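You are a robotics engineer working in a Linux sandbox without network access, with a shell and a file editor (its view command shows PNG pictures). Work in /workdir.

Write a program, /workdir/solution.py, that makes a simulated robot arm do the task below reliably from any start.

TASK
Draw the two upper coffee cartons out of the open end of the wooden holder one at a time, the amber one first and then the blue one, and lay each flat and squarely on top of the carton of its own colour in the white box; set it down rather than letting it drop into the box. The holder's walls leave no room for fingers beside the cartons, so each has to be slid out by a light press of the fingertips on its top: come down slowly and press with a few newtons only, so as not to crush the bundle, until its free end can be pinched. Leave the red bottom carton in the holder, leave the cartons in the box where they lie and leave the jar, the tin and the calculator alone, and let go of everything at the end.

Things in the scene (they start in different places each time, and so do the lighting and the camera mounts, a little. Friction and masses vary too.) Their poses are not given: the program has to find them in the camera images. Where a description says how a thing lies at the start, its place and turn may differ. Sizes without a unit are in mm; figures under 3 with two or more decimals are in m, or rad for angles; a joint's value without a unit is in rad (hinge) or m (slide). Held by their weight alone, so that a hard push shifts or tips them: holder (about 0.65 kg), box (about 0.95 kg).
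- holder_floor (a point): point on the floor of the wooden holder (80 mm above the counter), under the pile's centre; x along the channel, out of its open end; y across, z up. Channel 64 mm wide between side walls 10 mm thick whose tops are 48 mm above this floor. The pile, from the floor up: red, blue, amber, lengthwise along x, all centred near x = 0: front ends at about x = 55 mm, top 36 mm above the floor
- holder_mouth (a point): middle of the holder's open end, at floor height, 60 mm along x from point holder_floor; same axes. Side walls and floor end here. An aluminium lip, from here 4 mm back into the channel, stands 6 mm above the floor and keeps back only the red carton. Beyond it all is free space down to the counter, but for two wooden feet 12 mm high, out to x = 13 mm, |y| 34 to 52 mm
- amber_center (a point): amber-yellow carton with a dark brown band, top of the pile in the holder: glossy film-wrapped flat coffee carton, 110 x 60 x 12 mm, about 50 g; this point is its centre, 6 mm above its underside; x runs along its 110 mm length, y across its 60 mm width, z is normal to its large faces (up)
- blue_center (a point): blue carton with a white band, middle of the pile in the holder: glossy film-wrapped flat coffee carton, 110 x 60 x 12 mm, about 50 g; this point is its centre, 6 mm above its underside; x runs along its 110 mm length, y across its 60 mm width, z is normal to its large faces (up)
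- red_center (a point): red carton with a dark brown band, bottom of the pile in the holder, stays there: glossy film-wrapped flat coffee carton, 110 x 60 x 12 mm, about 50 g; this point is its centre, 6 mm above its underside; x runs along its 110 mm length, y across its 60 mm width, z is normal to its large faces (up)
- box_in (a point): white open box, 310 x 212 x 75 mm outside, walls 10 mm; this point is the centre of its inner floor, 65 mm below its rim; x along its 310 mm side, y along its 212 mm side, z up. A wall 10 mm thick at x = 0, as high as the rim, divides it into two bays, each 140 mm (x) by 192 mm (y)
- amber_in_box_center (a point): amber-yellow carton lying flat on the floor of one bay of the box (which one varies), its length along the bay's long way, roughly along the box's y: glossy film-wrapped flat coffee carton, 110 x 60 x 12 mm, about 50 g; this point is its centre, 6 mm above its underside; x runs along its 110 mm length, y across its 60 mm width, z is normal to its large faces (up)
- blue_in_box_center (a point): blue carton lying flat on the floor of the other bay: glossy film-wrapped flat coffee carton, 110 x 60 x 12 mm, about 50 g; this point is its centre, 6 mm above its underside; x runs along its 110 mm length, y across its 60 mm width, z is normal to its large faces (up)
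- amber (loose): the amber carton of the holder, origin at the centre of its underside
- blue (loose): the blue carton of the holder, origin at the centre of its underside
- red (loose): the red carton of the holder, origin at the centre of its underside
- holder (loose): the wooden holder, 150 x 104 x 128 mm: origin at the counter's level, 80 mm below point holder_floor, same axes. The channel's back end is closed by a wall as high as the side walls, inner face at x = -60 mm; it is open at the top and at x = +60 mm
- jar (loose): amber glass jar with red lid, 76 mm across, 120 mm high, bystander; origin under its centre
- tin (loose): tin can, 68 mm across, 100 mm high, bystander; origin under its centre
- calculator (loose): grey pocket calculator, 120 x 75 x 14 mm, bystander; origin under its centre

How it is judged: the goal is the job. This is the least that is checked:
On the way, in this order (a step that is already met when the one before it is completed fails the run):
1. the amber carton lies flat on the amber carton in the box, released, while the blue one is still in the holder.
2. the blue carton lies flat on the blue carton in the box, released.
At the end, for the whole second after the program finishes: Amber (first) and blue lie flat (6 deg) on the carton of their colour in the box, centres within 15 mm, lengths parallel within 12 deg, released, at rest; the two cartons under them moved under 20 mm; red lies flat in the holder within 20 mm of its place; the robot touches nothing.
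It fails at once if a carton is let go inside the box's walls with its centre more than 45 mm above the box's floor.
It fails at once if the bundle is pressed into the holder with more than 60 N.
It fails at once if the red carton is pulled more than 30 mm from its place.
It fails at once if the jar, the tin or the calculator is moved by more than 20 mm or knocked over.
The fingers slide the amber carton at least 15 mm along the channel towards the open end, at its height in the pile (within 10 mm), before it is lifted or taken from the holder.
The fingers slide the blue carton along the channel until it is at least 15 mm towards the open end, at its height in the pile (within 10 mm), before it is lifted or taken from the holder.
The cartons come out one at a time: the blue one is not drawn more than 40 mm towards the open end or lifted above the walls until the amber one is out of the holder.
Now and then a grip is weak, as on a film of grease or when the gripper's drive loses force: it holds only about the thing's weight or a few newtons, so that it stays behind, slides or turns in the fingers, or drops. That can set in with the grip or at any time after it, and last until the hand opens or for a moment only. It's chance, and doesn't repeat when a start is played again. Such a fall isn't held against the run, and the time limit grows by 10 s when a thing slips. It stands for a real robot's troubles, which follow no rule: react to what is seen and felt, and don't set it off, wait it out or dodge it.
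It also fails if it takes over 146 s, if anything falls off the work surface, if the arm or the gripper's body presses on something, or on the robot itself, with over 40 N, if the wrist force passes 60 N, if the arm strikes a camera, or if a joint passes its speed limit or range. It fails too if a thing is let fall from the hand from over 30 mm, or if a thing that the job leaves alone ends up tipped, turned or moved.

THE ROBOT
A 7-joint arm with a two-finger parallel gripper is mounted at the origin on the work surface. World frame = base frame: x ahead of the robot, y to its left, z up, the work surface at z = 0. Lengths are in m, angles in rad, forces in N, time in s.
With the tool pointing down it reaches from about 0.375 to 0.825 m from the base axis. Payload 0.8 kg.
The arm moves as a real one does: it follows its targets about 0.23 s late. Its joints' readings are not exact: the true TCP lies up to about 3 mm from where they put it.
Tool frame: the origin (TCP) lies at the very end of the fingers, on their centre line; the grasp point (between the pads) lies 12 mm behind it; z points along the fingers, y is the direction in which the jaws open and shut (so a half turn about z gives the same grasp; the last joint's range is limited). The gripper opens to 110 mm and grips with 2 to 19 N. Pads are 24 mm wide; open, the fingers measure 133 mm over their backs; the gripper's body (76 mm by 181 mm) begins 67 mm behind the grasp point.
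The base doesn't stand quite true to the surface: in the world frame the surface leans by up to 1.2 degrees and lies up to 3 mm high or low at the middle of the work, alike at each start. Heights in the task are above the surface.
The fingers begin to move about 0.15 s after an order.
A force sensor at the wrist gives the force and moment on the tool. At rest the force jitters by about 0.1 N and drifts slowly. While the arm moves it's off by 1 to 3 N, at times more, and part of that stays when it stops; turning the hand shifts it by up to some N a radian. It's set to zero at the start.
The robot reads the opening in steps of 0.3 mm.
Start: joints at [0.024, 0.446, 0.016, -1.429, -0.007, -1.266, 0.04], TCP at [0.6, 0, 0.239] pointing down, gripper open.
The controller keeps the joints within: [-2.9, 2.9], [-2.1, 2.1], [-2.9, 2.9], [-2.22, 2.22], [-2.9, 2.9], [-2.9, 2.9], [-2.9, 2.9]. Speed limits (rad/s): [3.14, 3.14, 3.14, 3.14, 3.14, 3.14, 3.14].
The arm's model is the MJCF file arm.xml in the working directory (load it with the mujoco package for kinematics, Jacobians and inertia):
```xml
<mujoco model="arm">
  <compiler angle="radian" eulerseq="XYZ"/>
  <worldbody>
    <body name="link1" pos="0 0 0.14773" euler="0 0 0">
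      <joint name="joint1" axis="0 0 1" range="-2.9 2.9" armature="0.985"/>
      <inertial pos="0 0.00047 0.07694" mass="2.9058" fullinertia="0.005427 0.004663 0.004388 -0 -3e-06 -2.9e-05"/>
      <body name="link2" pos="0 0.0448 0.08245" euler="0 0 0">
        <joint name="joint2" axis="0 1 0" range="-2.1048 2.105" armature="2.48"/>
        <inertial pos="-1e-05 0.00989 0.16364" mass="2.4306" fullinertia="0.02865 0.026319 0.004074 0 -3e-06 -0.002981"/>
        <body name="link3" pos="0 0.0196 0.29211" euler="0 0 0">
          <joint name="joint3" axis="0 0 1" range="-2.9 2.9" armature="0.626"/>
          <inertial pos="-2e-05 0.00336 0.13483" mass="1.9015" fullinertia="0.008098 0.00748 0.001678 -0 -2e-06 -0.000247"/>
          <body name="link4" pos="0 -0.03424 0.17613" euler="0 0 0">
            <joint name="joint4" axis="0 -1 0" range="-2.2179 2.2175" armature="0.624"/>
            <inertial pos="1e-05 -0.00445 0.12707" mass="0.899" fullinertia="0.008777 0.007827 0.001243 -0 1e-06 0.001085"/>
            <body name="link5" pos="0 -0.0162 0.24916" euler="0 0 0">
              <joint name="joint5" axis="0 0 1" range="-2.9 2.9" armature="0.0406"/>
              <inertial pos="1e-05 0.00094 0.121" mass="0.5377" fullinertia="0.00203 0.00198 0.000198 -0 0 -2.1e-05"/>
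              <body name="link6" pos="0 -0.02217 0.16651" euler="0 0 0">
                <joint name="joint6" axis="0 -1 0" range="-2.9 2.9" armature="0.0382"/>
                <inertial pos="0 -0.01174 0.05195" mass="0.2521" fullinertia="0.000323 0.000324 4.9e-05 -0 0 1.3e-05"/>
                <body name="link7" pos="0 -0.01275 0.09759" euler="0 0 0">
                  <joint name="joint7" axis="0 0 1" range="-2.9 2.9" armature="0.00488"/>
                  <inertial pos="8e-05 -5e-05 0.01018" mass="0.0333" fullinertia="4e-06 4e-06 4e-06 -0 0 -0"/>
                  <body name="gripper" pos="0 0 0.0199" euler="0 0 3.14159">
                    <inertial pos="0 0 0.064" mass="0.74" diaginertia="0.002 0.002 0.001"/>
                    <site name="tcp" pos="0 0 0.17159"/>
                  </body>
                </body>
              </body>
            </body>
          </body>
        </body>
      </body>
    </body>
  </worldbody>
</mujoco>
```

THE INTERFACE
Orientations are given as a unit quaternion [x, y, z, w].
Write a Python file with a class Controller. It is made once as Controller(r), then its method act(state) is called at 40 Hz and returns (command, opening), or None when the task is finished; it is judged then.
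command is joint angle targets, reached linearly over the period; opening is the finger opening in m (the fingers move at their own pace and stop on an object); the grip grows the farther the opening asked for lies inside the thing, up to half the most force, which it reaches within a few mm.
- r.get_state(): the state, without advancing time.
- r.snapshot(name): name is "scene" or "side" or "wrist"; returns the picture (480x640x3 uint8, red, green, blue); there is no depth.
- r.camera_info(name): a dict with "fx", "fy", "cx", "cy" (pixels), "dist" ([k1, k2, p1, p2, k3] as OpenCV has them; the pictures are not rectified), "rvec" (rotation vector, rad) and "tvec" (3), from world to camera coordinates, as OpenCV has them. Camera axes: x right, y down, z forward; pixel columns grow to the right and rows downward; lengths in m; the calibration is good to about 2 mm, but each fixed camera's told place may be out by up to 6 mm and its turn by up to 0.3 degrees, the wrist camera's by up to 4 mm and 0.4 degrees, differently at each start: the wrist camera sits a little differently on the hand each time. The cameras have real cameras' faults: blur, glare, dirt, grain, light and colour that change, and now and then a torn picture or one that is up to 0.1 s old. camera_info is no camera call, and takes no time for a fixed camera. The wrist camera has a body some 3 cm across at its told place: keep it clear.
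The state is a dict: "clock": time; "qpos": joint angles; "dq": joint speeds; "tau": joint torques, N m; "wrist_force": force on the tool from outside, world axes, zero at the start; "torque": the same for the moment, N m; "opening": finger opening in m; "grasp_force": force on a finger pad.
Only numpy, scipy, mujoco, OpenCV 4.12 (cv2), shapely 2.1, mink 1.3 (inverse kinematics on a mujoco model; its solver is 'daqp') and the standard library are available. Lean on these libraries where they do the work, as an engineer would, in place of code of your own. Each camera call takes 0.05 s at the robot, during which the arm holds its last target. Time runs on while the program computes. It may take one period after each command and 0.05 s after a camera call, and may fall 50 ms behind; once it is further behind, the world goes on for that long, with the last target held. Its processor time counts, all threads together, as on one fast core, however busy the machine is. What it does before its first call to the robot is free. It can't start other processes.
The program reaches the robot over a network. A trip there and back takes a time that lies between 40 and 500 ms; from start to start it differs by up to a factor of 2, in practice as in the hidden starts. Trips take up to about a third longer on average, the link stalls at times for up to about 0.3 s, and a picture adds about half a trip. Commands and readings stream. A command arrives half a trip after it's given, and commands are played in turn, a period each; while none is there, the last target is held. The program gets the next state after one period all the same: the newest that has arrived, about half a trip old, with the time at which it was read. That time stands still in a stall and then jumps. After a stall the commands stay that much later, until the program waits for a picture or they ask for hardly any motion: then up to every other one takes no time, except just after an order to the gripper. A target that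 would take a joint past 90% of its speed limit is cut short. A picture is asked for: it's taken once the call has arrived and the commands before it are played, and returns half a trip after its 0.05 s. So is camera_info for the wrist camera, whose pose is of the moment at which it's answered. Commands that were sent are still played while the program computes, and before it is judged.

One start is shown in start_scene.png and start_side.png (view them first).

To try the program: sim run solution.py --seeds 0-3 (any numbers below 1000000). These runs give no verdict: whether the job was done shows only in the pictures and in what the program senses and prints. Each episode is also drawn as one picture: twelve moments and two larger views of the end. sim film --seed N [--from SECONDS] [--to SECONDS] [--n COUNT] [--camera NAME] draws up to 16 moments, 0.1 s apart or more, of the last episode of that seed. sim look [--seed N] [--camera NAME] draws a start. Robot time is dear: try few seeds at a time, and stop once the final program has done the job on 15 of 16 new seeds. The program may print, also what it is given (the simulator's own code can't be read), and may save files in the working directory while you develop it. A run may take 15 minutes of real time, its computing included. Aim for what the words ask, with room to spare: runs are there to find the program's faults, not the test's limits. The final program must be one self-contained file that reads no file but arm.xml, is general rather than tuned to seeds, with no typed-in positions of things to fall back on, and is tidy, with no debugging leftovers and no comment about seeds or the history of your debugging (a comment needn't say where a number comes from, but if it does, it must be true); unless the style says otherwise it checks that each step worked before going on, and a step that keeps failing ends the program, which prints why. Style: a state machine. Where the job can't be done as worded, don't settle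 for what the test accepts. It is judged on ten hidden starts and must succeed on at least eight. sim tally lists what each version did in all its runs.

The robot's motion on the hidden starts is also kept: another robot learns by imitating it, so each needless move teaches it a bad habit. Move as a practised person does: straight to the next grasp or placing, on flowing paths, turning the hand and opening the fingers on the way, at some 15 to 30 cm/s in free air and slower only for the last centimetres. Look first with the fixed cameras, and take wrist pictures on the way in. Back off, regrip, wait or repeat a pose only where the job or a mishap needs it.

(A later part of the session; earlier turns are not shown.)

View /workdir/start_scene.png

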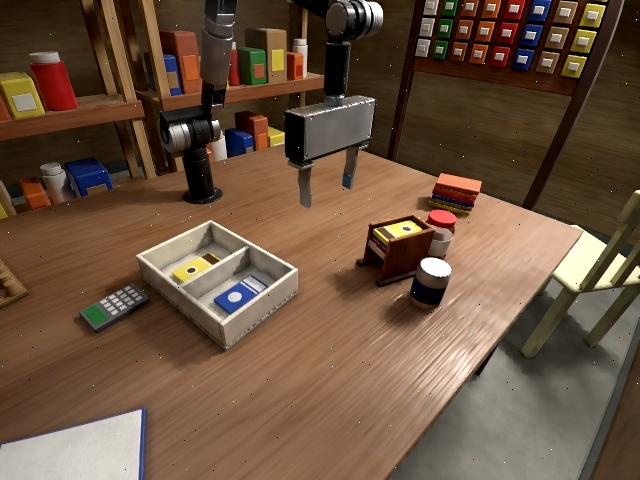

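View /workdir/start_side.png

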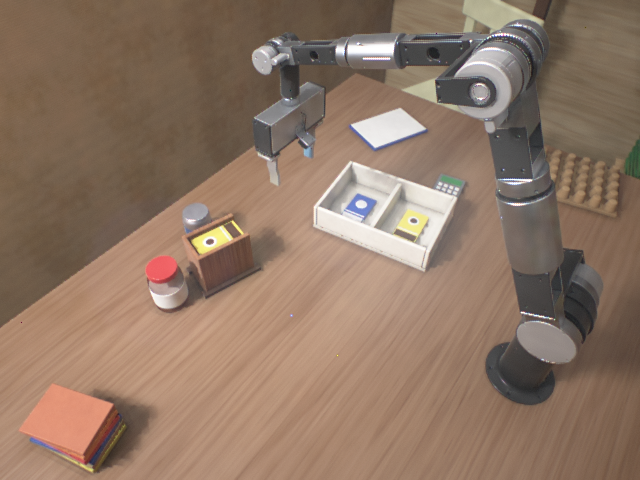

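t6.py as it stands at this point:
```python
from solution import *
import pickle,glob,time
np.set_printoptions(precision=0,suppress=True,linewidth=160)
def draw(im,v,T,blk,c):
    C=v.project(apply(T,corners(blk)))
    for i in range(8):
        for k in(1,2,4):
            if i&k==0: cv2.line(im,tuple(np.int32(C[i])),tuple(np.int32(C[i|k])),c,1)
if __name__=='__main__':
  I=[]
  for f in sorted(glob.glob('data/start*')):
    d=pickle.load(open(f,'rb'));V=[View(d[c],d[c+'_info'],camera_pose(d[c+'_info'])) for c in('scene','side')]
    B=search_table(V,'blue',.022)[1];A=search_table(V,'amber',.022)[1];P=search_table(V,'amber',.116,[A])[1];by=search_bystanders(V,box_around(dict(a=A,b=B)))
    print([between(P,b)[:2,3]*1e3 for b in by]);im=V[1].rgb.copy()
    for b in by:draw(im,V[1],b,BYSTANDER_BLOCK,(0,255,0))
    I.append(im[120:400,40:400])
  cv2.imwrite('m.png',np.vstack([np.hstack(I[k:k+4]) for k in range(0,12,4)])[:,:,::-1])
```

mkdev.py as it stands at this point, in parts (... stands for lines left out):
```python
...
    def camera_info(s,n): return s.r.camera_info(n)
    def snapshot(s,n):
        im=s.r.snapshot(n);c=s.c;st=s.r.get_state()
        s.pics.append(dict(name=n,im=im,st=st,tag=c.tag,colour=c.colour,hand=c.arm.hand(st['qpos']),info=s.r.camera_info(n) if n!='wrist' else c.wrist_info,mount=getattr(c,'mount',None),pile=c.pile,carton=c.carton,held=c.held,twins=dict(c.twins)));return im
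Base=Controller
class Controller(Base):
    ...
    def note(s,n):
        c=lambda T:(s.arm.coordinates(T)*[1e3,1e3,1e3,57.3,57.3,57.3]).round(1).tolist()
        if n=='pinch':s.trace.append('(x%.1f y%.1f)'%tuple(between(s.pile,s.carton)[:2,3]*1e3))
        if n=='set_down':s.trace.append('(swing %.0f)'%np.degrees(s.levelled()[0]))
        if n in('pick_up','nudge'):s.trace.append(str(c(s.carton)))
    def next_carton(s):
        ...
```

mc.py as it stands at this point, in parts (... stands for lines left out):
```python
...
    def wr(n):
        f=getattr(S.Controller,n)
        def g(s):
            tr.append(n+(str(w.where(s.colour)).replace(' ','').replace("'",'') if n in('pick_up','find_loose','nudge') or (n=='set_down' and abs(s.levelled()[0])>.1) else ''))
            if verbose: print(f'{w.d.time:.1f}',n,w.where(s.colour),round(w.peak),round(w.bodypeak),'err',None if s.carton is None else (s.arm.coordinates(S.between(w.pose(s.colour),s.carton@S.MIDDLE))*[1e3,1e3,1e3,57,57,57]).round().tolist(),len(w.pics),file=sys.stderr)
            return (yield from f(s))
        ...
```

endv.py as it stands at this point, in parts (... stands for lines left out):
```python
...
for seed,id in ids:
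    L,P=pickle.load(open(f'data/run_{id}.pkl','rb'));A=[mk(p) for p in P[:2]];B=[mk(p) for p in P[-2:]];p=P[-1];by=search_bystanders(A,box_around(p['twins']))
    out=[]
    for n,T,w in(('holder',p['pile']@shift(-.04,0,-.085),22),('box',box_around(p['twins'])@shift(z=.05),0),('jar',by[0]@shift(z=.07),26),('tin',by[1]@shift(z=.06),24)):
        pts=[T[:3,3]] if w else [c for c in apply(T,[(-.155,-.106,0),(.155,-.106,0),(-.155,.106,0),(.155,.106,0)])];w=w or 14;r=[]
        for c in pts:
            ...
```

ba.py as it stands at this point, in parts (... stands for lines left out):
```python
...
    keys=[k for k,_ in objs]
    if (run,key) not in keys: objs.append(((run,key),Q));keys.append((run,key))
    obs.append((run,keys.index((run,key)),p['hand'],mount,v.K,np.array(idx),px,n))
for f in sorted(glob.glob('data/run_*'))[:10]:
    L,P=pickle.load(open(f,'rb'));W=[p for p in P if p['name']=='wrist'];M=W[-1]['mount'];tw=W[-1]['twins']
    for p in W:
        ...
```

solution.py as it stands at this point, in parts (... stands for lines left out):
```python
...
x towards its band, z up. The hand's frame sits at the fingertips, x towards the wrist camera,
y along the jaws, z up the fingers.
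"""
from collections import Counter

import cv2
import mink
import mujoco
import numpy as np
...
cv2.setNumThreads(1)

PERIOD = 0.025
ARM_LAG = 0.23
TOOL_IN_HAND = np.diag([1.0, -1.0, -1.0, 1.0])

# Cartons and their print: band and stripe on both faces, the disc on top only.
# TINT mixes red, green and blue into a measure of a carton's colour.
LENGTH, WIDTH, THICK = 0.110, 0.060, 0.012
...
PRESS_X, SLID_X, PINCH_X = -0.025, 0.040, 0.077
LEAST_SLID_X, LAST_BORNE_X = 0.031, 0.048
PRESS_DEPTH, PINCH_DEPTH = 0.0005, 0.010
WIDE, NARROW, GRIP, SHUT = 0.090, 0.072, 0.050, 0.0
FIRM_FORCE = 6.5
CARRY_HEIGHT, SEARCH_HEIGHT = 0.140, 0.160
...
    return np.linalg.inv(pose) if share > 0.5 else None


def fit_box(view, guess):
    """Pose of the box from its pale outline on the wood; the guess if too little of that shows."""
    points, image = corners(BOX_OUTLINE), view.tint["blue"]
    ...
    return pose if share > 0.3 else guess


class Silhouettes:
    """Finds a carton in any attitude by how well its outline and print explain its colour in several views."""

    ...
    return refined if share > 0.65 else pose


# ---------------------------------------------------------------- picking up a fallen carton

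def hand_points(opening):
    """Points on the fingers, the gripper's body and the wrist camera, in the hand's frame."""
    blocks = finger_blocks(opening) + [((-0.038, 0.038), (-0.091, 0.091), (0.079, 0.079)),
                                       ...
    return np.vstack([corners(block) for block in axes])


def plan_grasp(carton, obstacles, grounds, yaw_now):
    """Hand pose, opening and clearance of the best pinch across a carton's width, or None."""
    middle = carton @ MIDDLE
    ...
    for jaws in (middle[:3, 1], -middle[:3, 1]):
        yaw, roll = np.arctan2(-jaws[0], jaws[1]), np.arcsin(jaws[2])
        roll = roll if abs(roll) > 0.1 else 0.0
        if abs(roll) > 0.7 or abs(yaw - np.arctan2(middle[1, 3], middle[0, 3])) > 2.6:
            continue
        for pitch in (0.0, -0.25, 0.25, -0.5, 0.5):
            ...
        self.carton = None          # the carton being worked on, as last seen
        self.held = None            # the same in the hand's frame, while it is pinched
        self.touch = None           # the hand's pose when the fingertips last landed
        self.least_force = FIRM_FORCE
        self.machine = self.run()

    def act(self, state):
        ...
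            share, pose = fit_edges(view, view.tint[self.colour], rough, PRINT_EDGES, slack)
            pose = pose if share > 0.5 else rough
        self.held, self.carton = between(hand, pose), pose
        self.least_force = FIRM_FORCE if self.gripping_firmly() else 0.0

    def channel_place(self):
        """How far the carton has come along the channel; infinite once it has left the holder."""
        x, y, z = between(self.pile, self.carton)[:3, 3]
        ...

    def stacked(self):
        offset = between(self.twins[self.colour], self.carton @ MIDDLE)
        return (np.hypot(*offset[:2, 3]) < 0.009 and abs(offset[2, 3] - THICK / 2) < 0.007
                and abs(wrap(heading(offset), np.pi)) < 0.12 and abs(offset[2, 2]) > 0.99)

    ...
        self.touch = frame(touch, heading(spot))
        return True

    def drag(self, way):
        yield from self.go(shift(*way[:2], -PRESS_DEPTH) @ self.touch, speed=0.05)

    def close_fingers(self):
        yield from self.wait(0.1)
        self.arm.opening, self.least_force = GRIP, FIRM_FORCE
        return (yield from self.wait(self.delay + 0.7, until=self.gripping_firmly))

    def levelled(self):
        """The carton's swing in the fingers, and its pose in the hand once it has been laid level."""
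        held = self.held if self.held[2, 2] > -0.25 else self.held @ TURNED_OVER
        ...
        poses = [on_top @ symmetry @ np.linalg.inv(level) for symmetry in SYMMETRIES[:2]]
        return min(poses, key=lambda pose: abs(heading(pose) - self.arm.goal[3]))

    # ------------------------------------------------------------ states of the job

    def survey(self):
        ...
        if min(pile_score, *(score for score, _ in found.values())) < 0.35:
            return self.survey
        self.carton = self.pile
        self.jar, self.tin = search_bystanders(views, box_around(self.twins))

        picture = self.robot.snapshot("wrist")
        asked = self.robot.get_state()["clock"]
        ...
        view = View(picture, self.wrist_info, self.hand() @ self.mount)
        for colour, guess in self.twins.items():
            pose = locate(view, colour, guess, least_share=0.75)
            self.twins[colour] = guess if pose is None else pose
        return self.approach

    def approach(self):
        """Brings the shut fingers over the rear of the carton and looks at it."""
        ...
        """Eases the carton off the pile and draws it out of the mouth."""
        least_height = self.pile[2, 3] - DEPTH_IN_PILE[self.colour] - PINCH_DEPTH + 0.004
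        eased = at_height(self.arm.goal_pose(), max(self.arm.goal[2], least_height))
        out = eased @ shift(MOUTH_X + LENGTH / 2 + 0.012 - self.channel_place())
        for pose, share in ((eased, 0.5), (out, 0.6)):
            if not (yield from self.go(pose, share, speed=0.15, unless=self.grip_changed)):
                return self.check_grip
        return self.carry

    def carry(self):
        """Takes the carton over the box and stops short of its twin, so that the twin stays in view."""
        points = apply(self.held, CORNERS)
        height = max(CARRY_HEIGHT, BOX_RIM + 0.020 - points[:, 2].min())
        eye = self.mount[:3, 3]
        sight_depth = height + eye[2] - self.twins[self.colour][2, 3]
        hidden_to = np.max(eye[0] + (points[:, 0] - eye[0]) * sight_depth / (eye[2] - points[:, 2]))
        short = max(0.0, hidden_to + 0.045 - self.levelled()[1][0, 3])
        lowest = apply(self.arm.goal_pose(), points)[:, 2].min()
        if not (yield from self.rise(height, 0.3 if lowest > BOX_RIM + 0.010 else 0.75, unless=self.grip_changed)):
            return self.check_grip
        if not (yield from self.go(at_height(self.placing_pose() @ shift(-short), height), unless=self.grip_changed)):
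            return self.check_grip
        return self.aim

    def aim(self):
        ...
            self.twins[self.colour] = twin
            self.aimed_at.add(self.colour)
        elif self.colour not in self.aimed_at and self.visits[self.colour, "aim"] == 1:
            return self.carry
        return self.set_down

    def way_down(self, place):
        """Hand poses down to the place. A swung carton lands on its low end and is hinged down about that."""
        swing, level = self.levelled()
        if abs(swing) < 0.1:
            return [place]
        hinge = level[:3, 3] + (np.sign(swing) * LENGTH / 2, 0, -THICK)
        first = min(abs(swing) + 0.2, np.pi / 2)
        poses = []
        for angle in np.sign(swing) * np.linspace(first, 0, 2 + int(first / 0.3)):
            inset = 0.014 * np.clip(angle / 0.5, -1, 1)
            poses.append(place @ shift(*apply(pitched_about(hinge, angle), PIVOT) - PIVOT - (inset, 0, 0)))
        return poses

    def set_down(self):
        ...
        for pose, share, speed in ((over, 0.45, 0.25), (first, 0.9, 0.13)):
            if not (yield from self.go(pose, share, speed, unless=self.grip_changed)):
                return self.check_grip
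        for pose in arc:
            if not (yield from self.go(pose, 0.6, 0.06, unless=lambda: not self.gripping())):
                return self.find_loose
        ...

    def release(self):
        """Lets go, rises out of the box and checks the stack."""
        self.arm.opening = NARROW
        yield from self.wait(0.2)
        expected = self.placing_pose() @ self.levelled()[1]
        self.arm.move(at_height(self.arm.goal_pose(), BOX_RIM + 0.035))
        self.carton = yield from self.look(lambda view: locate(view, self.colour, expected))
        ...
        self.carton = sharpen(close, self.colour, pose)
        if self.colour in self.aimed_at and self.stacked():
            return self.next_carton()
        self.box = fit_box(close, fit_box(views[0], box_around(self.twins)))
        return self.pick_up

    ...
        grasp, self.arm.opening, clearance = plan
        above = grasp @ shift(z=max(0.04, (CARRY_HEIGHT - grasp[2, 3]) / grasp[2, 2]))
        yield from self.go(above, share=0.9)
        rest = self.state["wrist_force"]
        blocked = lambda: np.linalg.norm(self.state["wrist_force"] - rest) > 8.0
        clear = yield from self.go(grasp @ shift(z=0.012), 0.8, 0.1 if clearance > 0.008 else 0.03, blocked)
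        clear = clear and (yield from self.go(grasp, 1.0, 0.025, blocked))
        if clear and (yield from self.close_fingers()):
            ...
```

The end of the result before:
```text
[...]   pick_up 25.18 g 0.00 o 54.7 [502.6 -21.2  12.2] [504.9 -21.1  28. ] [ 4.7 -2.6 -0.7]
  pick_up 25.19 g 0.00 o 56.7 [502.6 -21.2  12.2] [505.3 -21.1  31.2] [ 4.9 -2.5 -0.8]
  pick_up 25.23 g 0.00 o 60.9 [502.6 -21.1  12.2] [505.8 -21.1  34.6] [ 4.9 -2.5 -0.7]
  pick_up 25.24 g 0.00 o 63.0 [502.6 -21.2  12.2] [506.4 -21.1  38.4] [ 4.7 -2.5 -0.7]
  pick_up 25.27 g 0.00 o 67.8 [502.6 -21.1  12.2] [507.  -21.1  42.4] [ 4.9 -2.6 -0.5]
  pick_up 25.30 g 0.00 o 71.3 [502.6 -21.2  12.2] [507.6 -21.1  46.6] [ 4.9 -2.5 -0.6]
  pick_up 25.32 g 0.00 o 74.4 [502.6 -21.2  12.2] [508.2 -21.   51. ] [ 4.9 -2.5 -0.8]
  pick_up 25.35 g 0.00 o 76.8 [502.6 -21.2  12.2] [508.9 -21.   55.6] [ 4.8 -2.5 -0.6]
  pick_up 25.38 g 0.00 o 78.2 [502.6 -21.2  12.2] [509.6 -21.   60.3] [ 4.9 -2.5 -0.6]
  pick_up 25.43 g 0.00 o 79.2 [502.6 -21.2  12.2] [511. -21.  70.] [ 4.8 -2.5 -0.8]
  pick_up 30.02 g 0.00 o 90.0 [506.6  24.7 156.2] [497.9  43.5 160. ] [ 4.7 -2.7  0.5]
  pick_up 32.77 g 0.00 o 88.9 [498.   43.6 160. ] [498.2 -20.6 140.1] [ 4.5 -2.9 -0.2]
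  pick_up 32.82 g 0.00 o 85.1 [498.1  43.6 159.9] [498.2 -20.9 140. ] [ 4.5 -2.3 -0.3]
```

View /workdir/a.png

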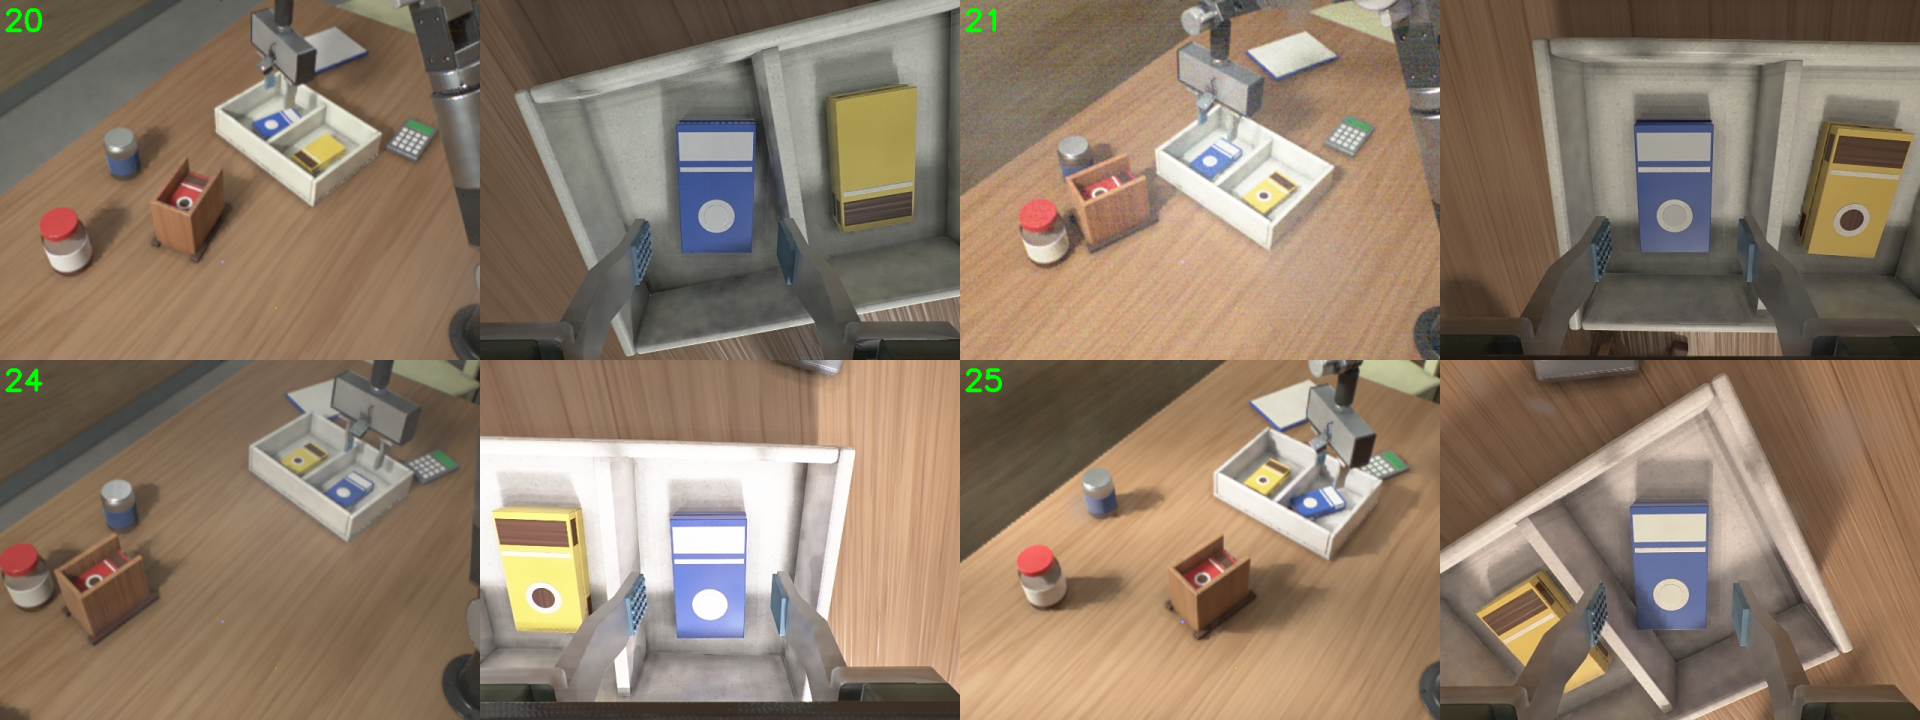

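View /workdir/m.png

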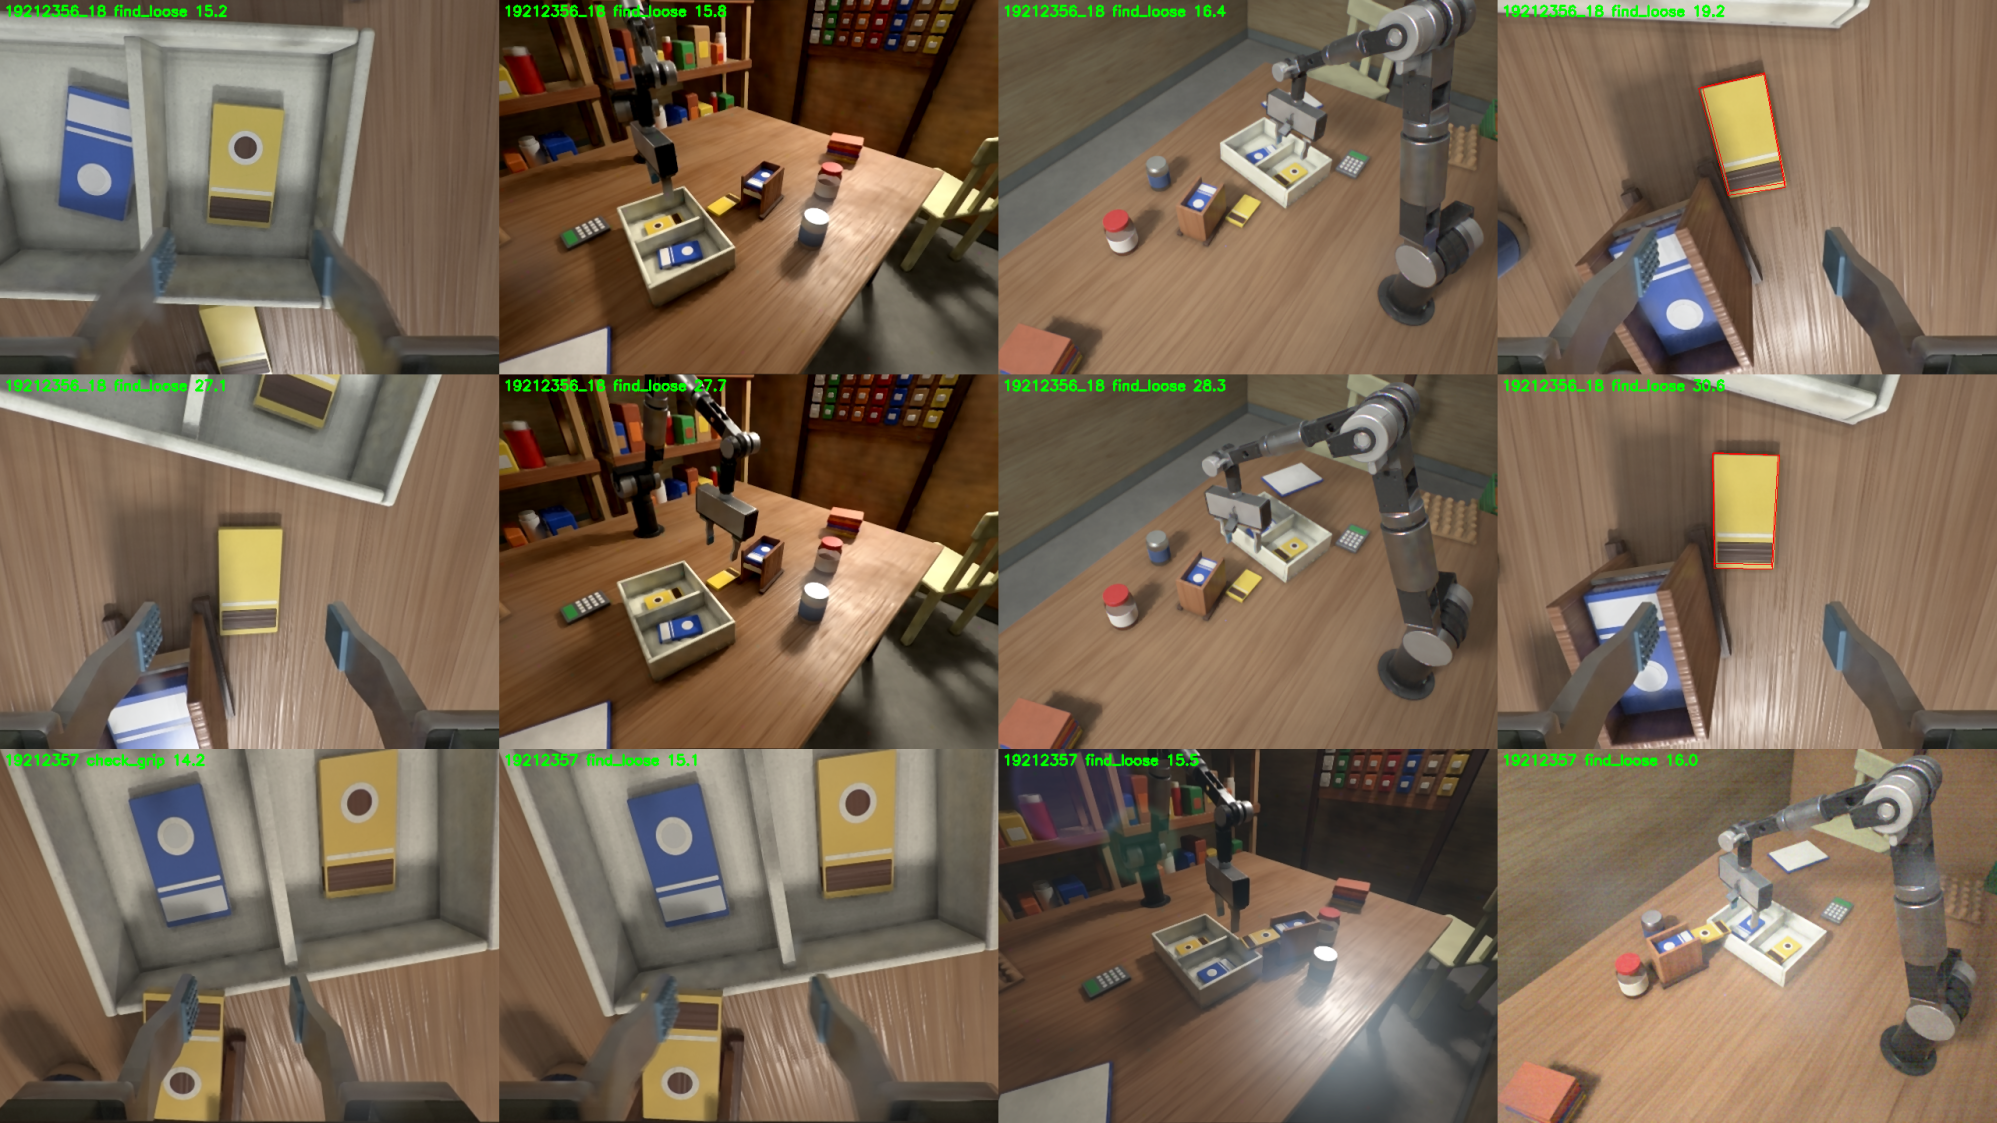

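```bash
cd /workdir; mkdir -p looks; for s in 20 22 25 $(seq 100 126) 5000 5001 77777 123456 900001 900002; do f=$(sim look --seed $s --camera side | awk '{print $2}'); mv $f looks/side_$s.png; done; python - <<'E'
import cv2,glob,numpy as np
I=[]
for f in sorted(glob.glob('looks/side_*'),key=lambda f:int(f[11:-4])):
    im=cv2.imread(f)[100:400,130:490].copy();cv2.putText(im,f[11:-4],(5,25),0,.8,(0,255,0),2);I.append(im)
cv2.imwrite('m.png',np.vstack([np.hstack(I[k:k+6]) for k in range(0,36,6)]))
E
```

View /workdir/m.png

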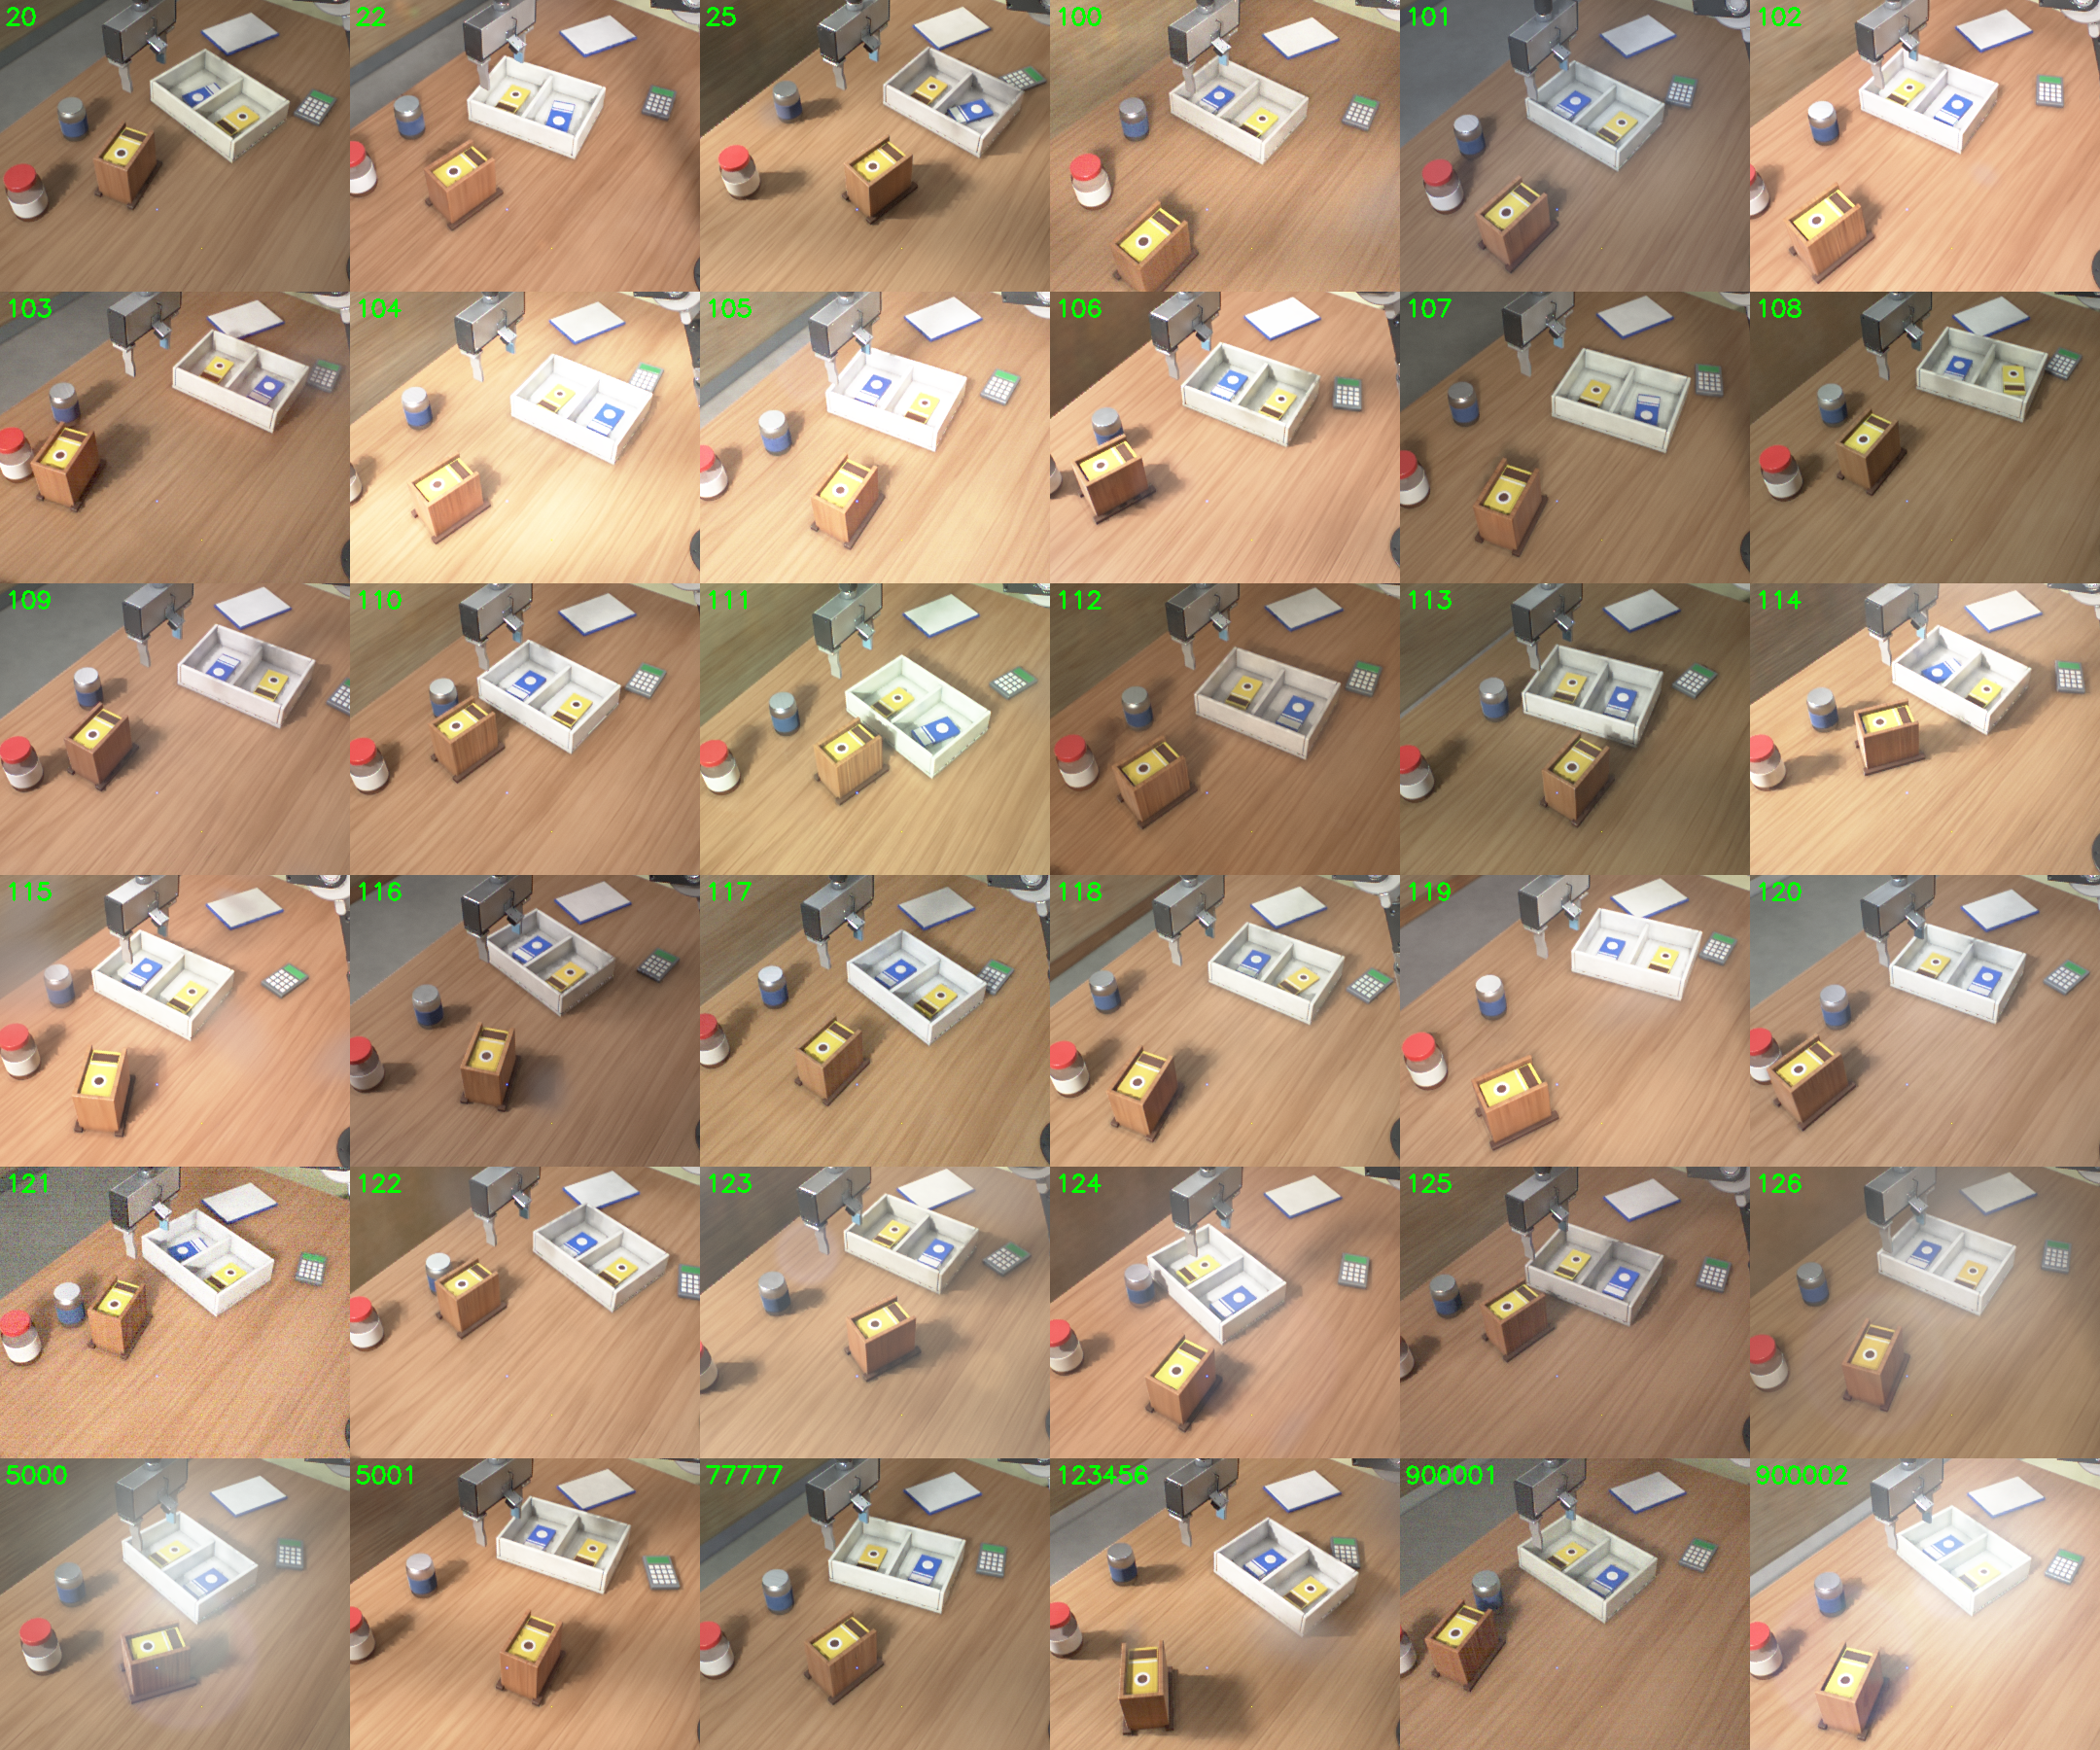

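```bash
cd /workdir; python - <<'E'
s=open('solution.py').read()
def rep(a,b):
    global s
    assert a in s,a
    s=s.replace(a,b)
def cut(a,b,new):
    global s
    i=s.index(a);j=s.index(b,i);s=s[:i]+new+s[j:]
rep("from collections import Counter\n","from collections import Counter\nfrom functools import cache\nfrom itertools import product\n")
rep("ARM_LAG = 0.23\n","ARM_LAG = 0.23\nWRIST_TO_TIP = 0.29\nMOST_HAND_TURN = 2.7\n")
rep("WIDE, NARROW, GRIP, SHUT = 0.090, 0.072, 0.050, 0.0","WIDE, GRIP, SHUT = 0.090, 0.050, 0.0")
cut("def fit_box(","class Silhouettes",'''def fit_box(view, guess, doubt):
    """Pose of the box from its pale outline on the wood; the guess if too little of that shows."""
    points, image = corners(BOX_OUTLINE), view.tint["blue"]
    if apply(view.matrix @ guess, points)[:, 2].min() < 0.01:
        return guess
    hull = points[cv2.convexHull(np.float32(view.project(apply(guess, points))), returnPoints=False).ravel()]
    edges = np.vstack([edge(a, b, 2 + int(np.linalg.norm(b - a) / 0.01)) for a, b in zip(hull, np.roll(hull, -1, 0))])
    edges = edges[np.all(abs(view.project(apply(guess, edges[:, :3])) - (320, 230)) < (310, 220), axis=1)]
    if len(edges) < 15:
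        return guess
    soft = cv2.GaussianBlur(image, (0, 0), 2.5)

    def moved(step):
        return guess @ twist(doubt * np.array([step[0], step[1], 0, 0, 0, 8 * step[2]]))

    def cost(step):
        return 0.2 * step @ step - edge_slopes(view, soft, moved(step), edges, 0)[2].clip(-4, 4).mean()

    rough = moved(differential_evolution(cost, [(-1, 1)] * 3, popsize=12, maxiter=15, seed=0, polish=False).x)
    share, pose = fit_edges(view, image, rough, edges, np.array([0.004, 0.004, 1e-5, 1e-5, 1e-5, 0.03]))
    return pose if share > 0.3 else guess


''')
rep("# ---------------------------------------------------------------- picking up a fallen carton\n\ndef hand_points","# ---------------------------------------------------------------- planning\n\n@cache\ndef hand_points")
rep('''def plan_grasp(''','''def within_turn(hand):
    return abs(heading(hand) - np.arctan2(hand[1, 3], hand[0, 3])) < MOST_HAND_TURN


def levelled(held):
    """A carton's swing in the fingers, and its pose in the hand once it has been laid level."""
    held = held if held[2, 2] > -0.25 else held @ TURNED_OVER
    swing = np.arctan2(held[0, 2], held[2, 2])
    level = pitched_about(PIVOT, -swing) @ held
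    return swing, frame((level[0, 3], 0, level[2, 3]), np.pi * (level[0, 0] < 0))


def way_down(held):
    """The hand's offsets on the way to its place. A swung carton lands on its low end and hinges about that."""
    swing, level = levelled(held)
    if abs(swing) < 0.1:
        return [np.eye(4)]
    hinge = level[:3, 3] + (np.sign(swing) * LENGTH / 2, 0, -THICK)
    first = min(abs(swing) + 0.2, np.pi / 2)
    offsets = []
    for angle in np.sign(swing) * np.linspace(first, 0, 2 + int(first / 0.3)):
        inset = 0.014 * np.clip(angle / 0.5, -1, 1)
        offsets.append(shift(*apply(pitched_about(hinge, angle), PIVOT) - PIVOT - (inset, 0, 0)))
    return offsets


def plan_placing(held, twin, box, yaw_now):
    """Hand pose, opening for letting go and clearance to the box, for laying a held carton on its twin.

    The carton goes on whichever way round is nearer and dead centre, unless a wall is in the fingers' way.
    """
    level, offsets = levelled(held)[1], way_down(held)
    plans = []
    for opening in (0.072, 0.066):
        points = np.vstack([apply(level, CORNERS)] + [apply(offset, hand_points(opening)) for offset in offsets])
        for symmetry, aside in product(SYMMETRIES[:2], (0, -0.003, 0.003, -0.006, 0.006)):
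            hand = twin @ symmetry @ shift(0, aside, THICK) @ np.linalg.inv(level)
            if within_turn(hand):
                clearance = min(distance(apply(hand, points), box, wall) for wall in BOX_WALLS)
                merit = 2 * min(clearance, 0.003) - abs(aside) - 0.0012 * abs(heading(hand) - yaw_now) + 0.1 * opening
                plans.append((merit, at_height(hand, max(hand[2, 3], twin[2, 3])), opening, clearance))
    return max(plans, key=lambda plan: plan[0])[1:]


def plan_grasp(''')
rep("if abs(roll) > 0.7 or abs(yaw - np.arctan2(middle[1, 3], middle[0, 3])) > 2.6:","if abs(roll) > 0.7 or not within_turn(frame(middle[:3, 3], yaw)):")
cut("    def levelled(self):","    # ------------------------------------------------------------ states of the job",'''    def placing(self):
        return plan_placing(self.held, self.twins[self.colour], self.box, self.arm.goal[3])

    def blocked(self):
        """A test for whether the hand has since run into something."""
        rest = self.state["wrist_force"]
        return lambda: np.linalg.norm(self.state["wrist_force"] - rest) > 9.0

''')
cut("    def drag(self","    def close_fingers",'''    def drag(self, way):
        """Drags the fingertips along; the hand leans a little if the wrist would not keep moving in or out."""
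        outward = np.r_[self.touch[:2, 3], 0] / np.linalg.norm(self.touch[:2, 3])
        lean = np.sign(outward @ way) * max(0.0, 0.010 - abs(outward @ way)) / WRIST_TO_TIP
        turn = twist(np.r_[self.touch[:3, 3] + (*way[:2], -PRESS_DEPTH), lean * np.cross((0, 0, 1), outward)])
        yield from self.go(turn @ frame(yaw=heading(self.touch)), speed=0.05)

''')
rep('''        self.jar, self.tin = search_bystanders(views, box_around(self.twins))
''','''        self.box = box_around(self.twins)
        for view in views:
            self.box = fit_box(view, self.box, 0.030)
        self.jar, self.tin = search_bystanders(views, self.box)
''')
rep('''            self.twins[colour] = guess if pose is None else pose
''','''            self.twins[colour] = guess if pose is None else pose
        self.sight_box(view)
''')
rep('''    def channel_place(self):''','''    def sight_box(self, view):
        floor = min(twin[2, 3] for twin in self.twins.values()) - THICK
        self.box = fit_box(view, at_height(self.box, floor - BOX_FLOOR), 0.014)

    def channel_place(self):''')
rep("self.box = fit_box(close, fit_box(views[0], box_around(self.twins)))","self.sight_box(close)")
rep("np.hypot(*offset[:2, 3]) < 0.009","np.hypot(*offset[:2, 3]) < 0.010")
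rep("0.012 - self.channel_place())\n","0.012 - self.channel_place(), 0, 0.006)\n")
rep("self.levelled()[1][0, 3]","levelled(self.held)[1][0, 3]")
rep('''        if not (yield from self.go(at_height(self.placing_pose() @ shift(-short), height), unless=self.grip_changed)):
            return self.check_grip
''','''        if not (yield from self.go(at_height(self.placing()[0] @ shift(-short), height), unless=self.grip_changed)):
            return self.check_grip
''')
cut("            return self.carry\n        return self.set_down\n","        for pose in arc:",'''            return self.carry
        self.sight_box(view)
        return self.set_down if abs(heading(self.placing()[0]) - self.arm.goal[3]) < 1.0 else self.carry

    def set_down(self):
        """Lowers the carton until its twin bears it."""
        place, self.letting_go, clearance = self.placing()
        if clearance < -0.004:
            raise Failure("the box's walls leave no room for the fingers beside its twin")
        first, *arc = [place @ offset @ shift(z=0.003) for offset in way_down(self.held)]
        over = at_height(first, max(first[2, 3], self.arm.goal[2] - 0.020))
        blocked = self.blocked()
        for pose, share, speed in ((over, 0.5, 0.25), (first, 0.9, 0.13 if clearance > 0.001 else 0.04)):
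            if not (yield from self.go(pose, share, speed, unless=lambda: self.grip_changed() or blocked())):
                return self.carry if blocked() and self.gripping() else self.check_grip
''')
rep("        self.least_force = FIRM_FORCE\n        self.machine","        self.letting_go = None      # the opening that frees the carton on its twin\n        self.least_force = FIRM_FORCE\n        self.machine")
rep("self.arm.opening = NARROW","self.arm.opening = self.letting_go")
rep("expected = self.placing_pose() @ self.levelled()[1]","expected = at_height(self.arm.goal_pose() @ levelled(self.held)[1], self.twins[self.colour][2, 3] + THICK)")
rep('''        rest = self.state["wrist_force"]
        blocked = lambda: np.linalg.norm(self.state["wrist_force"] - rest) > 8.0
''','''        blocked = self.blocked()
''')
open('solution.py','w').write(s)
s=open('mkdev.py').read()
s=s.replace("s.trace.append('(swing %.0f)'%np.degrees(s.levelled()[0]))","p=s.placing();s.trace.append('(swing %.0f aside %.0f open %.0f clear %.1f yaw %.0f)'%(np.degrees(levelled(s.held)[0]),1e3*between(s.twins[s.colour],p[0])[1,3],p[1]*1e3,p[2]*1e3,np.degrees(heading(p[0]))))")
s=s.replace("twins=dict(c.twins)","box=c.box,twins=dict(c.twins)")
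open('mkdev.py','w').write(s)
s=open('mc.py').read().replace("s.levelled()[0]","S.levelled(s.held)[0]");open('mc.py','w').write(s)
s=open('endv.py').read().replace("p['pile']@shift(-.04,0,-.085),22","p['pile']@shift(-.06,-.05,-.105),12").replace("box_around(p['twins'])@shift(z=.05)","p['box']@shift(z=.05)");open('endv.py','w').write(s)
E
cat > t10.py <<'E'
from t6 import *
exec(open('t7.py').read().split('for id in')[0])
np.set_printoptions(precision=1)
for f in sorted(glob.glob('data/run_*')):
    L,P=pickle.load(open(f,'rb'));A=[p for p in P if p['tag']=='aim']
    if not A: continue
    V=[mk(p) for p in P[:2]];tw={c:search_table(V,c,.022)[1] for c in TINT};B=[box_around(tw)];t=time.time()
    for v in V:B.append(fit_box(v,B[-1],.03))
    t=time.time()-t;z=min(x[2,3] for x in A[-1]['twins'].values())-.022;B.append(fit_box(mk(dict(P[2],mount=A[0]['mount'])),at_height(B[-1],z),.014))
    for p in (A[0],A[-1]):B.append(fit_box(mk(p),B[-1],.014))
    print(f[9:-4],round(t,2),*[np.r_[between(B[-1],b)[:2,3]*1e3,np.degrees(heading(between(B[-1],b)))] for b in B[:-1]],[round(plan_placing(shift(-.036,0,.01),T,B[-1],-1.6)[2]*1e3) for T in A[-1]['twins'].values()])
    v=mk(A[-1]);im=v.rgb.copy();draw(im,v,B[-1],BOX_OUTLINE,(0,255,0));I.append(im[::2,::2])
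I+=[I[0]*0]*(-len(I)%6);cv2.imwrite('m.png',np.vstack([np.hstack(I[k:k+6]) for k in range(0,len(I),6)])[:,:,::-1])
E
python t10.py
```

```text
16913410_11 0.32 [-1.   6.  -2.4] [-4.1  3.  -0.1] [ 3.7 -1.1  0.9] [-2.2  2.2  0.2] [ 0.9  1.8 -0. ] [20, 16]
16913447_9 0.24 [0.9 4.6 4.1] [-1.4  2.2  0.1] [3.5 1.9 0.7] [ 1.1  1.2 -0.1] [-1.1  1.4 -0.1] [16, 20]
16913477_92 0.3 [13.6  3.4  4.2] [16.5 -6.2  0.2] [ 7.4 -5.8  1.1] [ 8.2 -2.   0.1] [0.5 1.1 0.1] [20, 11]
16913491_58 0.28 [ 3.5 -5.7  3.5] [11.9 -3.6  0. ] [-4.2 -3.   0.8] [ 2.4  1.2 -0. ] [0.3 1.2 0.2] [21, 18]
17221287_9 0.27 [ 2.1 -4.1  2.8] [11.4 -5.5 -0.1] [-2.6  0.1  0.9] [-2.7 -2.3 -0.1] [-0.  0. -0.] [16, 17]
17221802_55 0.27 [ 6.4 -1.1  1.7] [ 7.  -8.8 -0.3] [-2.9 -2.1  1. ] [ 2.1  0.6 -0.2] [ 0.5  1.8 -0. ] [17, 18]
Traceback (most recent call last):
  File "/workdir/t10.py", line 9, in <module>
    t=time.time()-t;z=min(x[2,3] for x in A[-1]['twins'].values())-.022;B.append(fit_box(mk(dict(P[2],mount=A[0]['mount'])),at_height(B[-1],z),.014))
                                                                                         ~~^^^^^^^^^^^^^^^^^^^^^^^^^^^^^^^^
  File "<string>", line 5, in mk
  File "/workdir/solution.py", line 140, in __init__
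    self.K = np.array([[info["fx"], 0, info["cx"]], [0, info["fy"], info["cy"]], [0, 0, 1]])
                        ~~~~^^^^^^
TypeError: 'NoneType' object is not subscriptable
```

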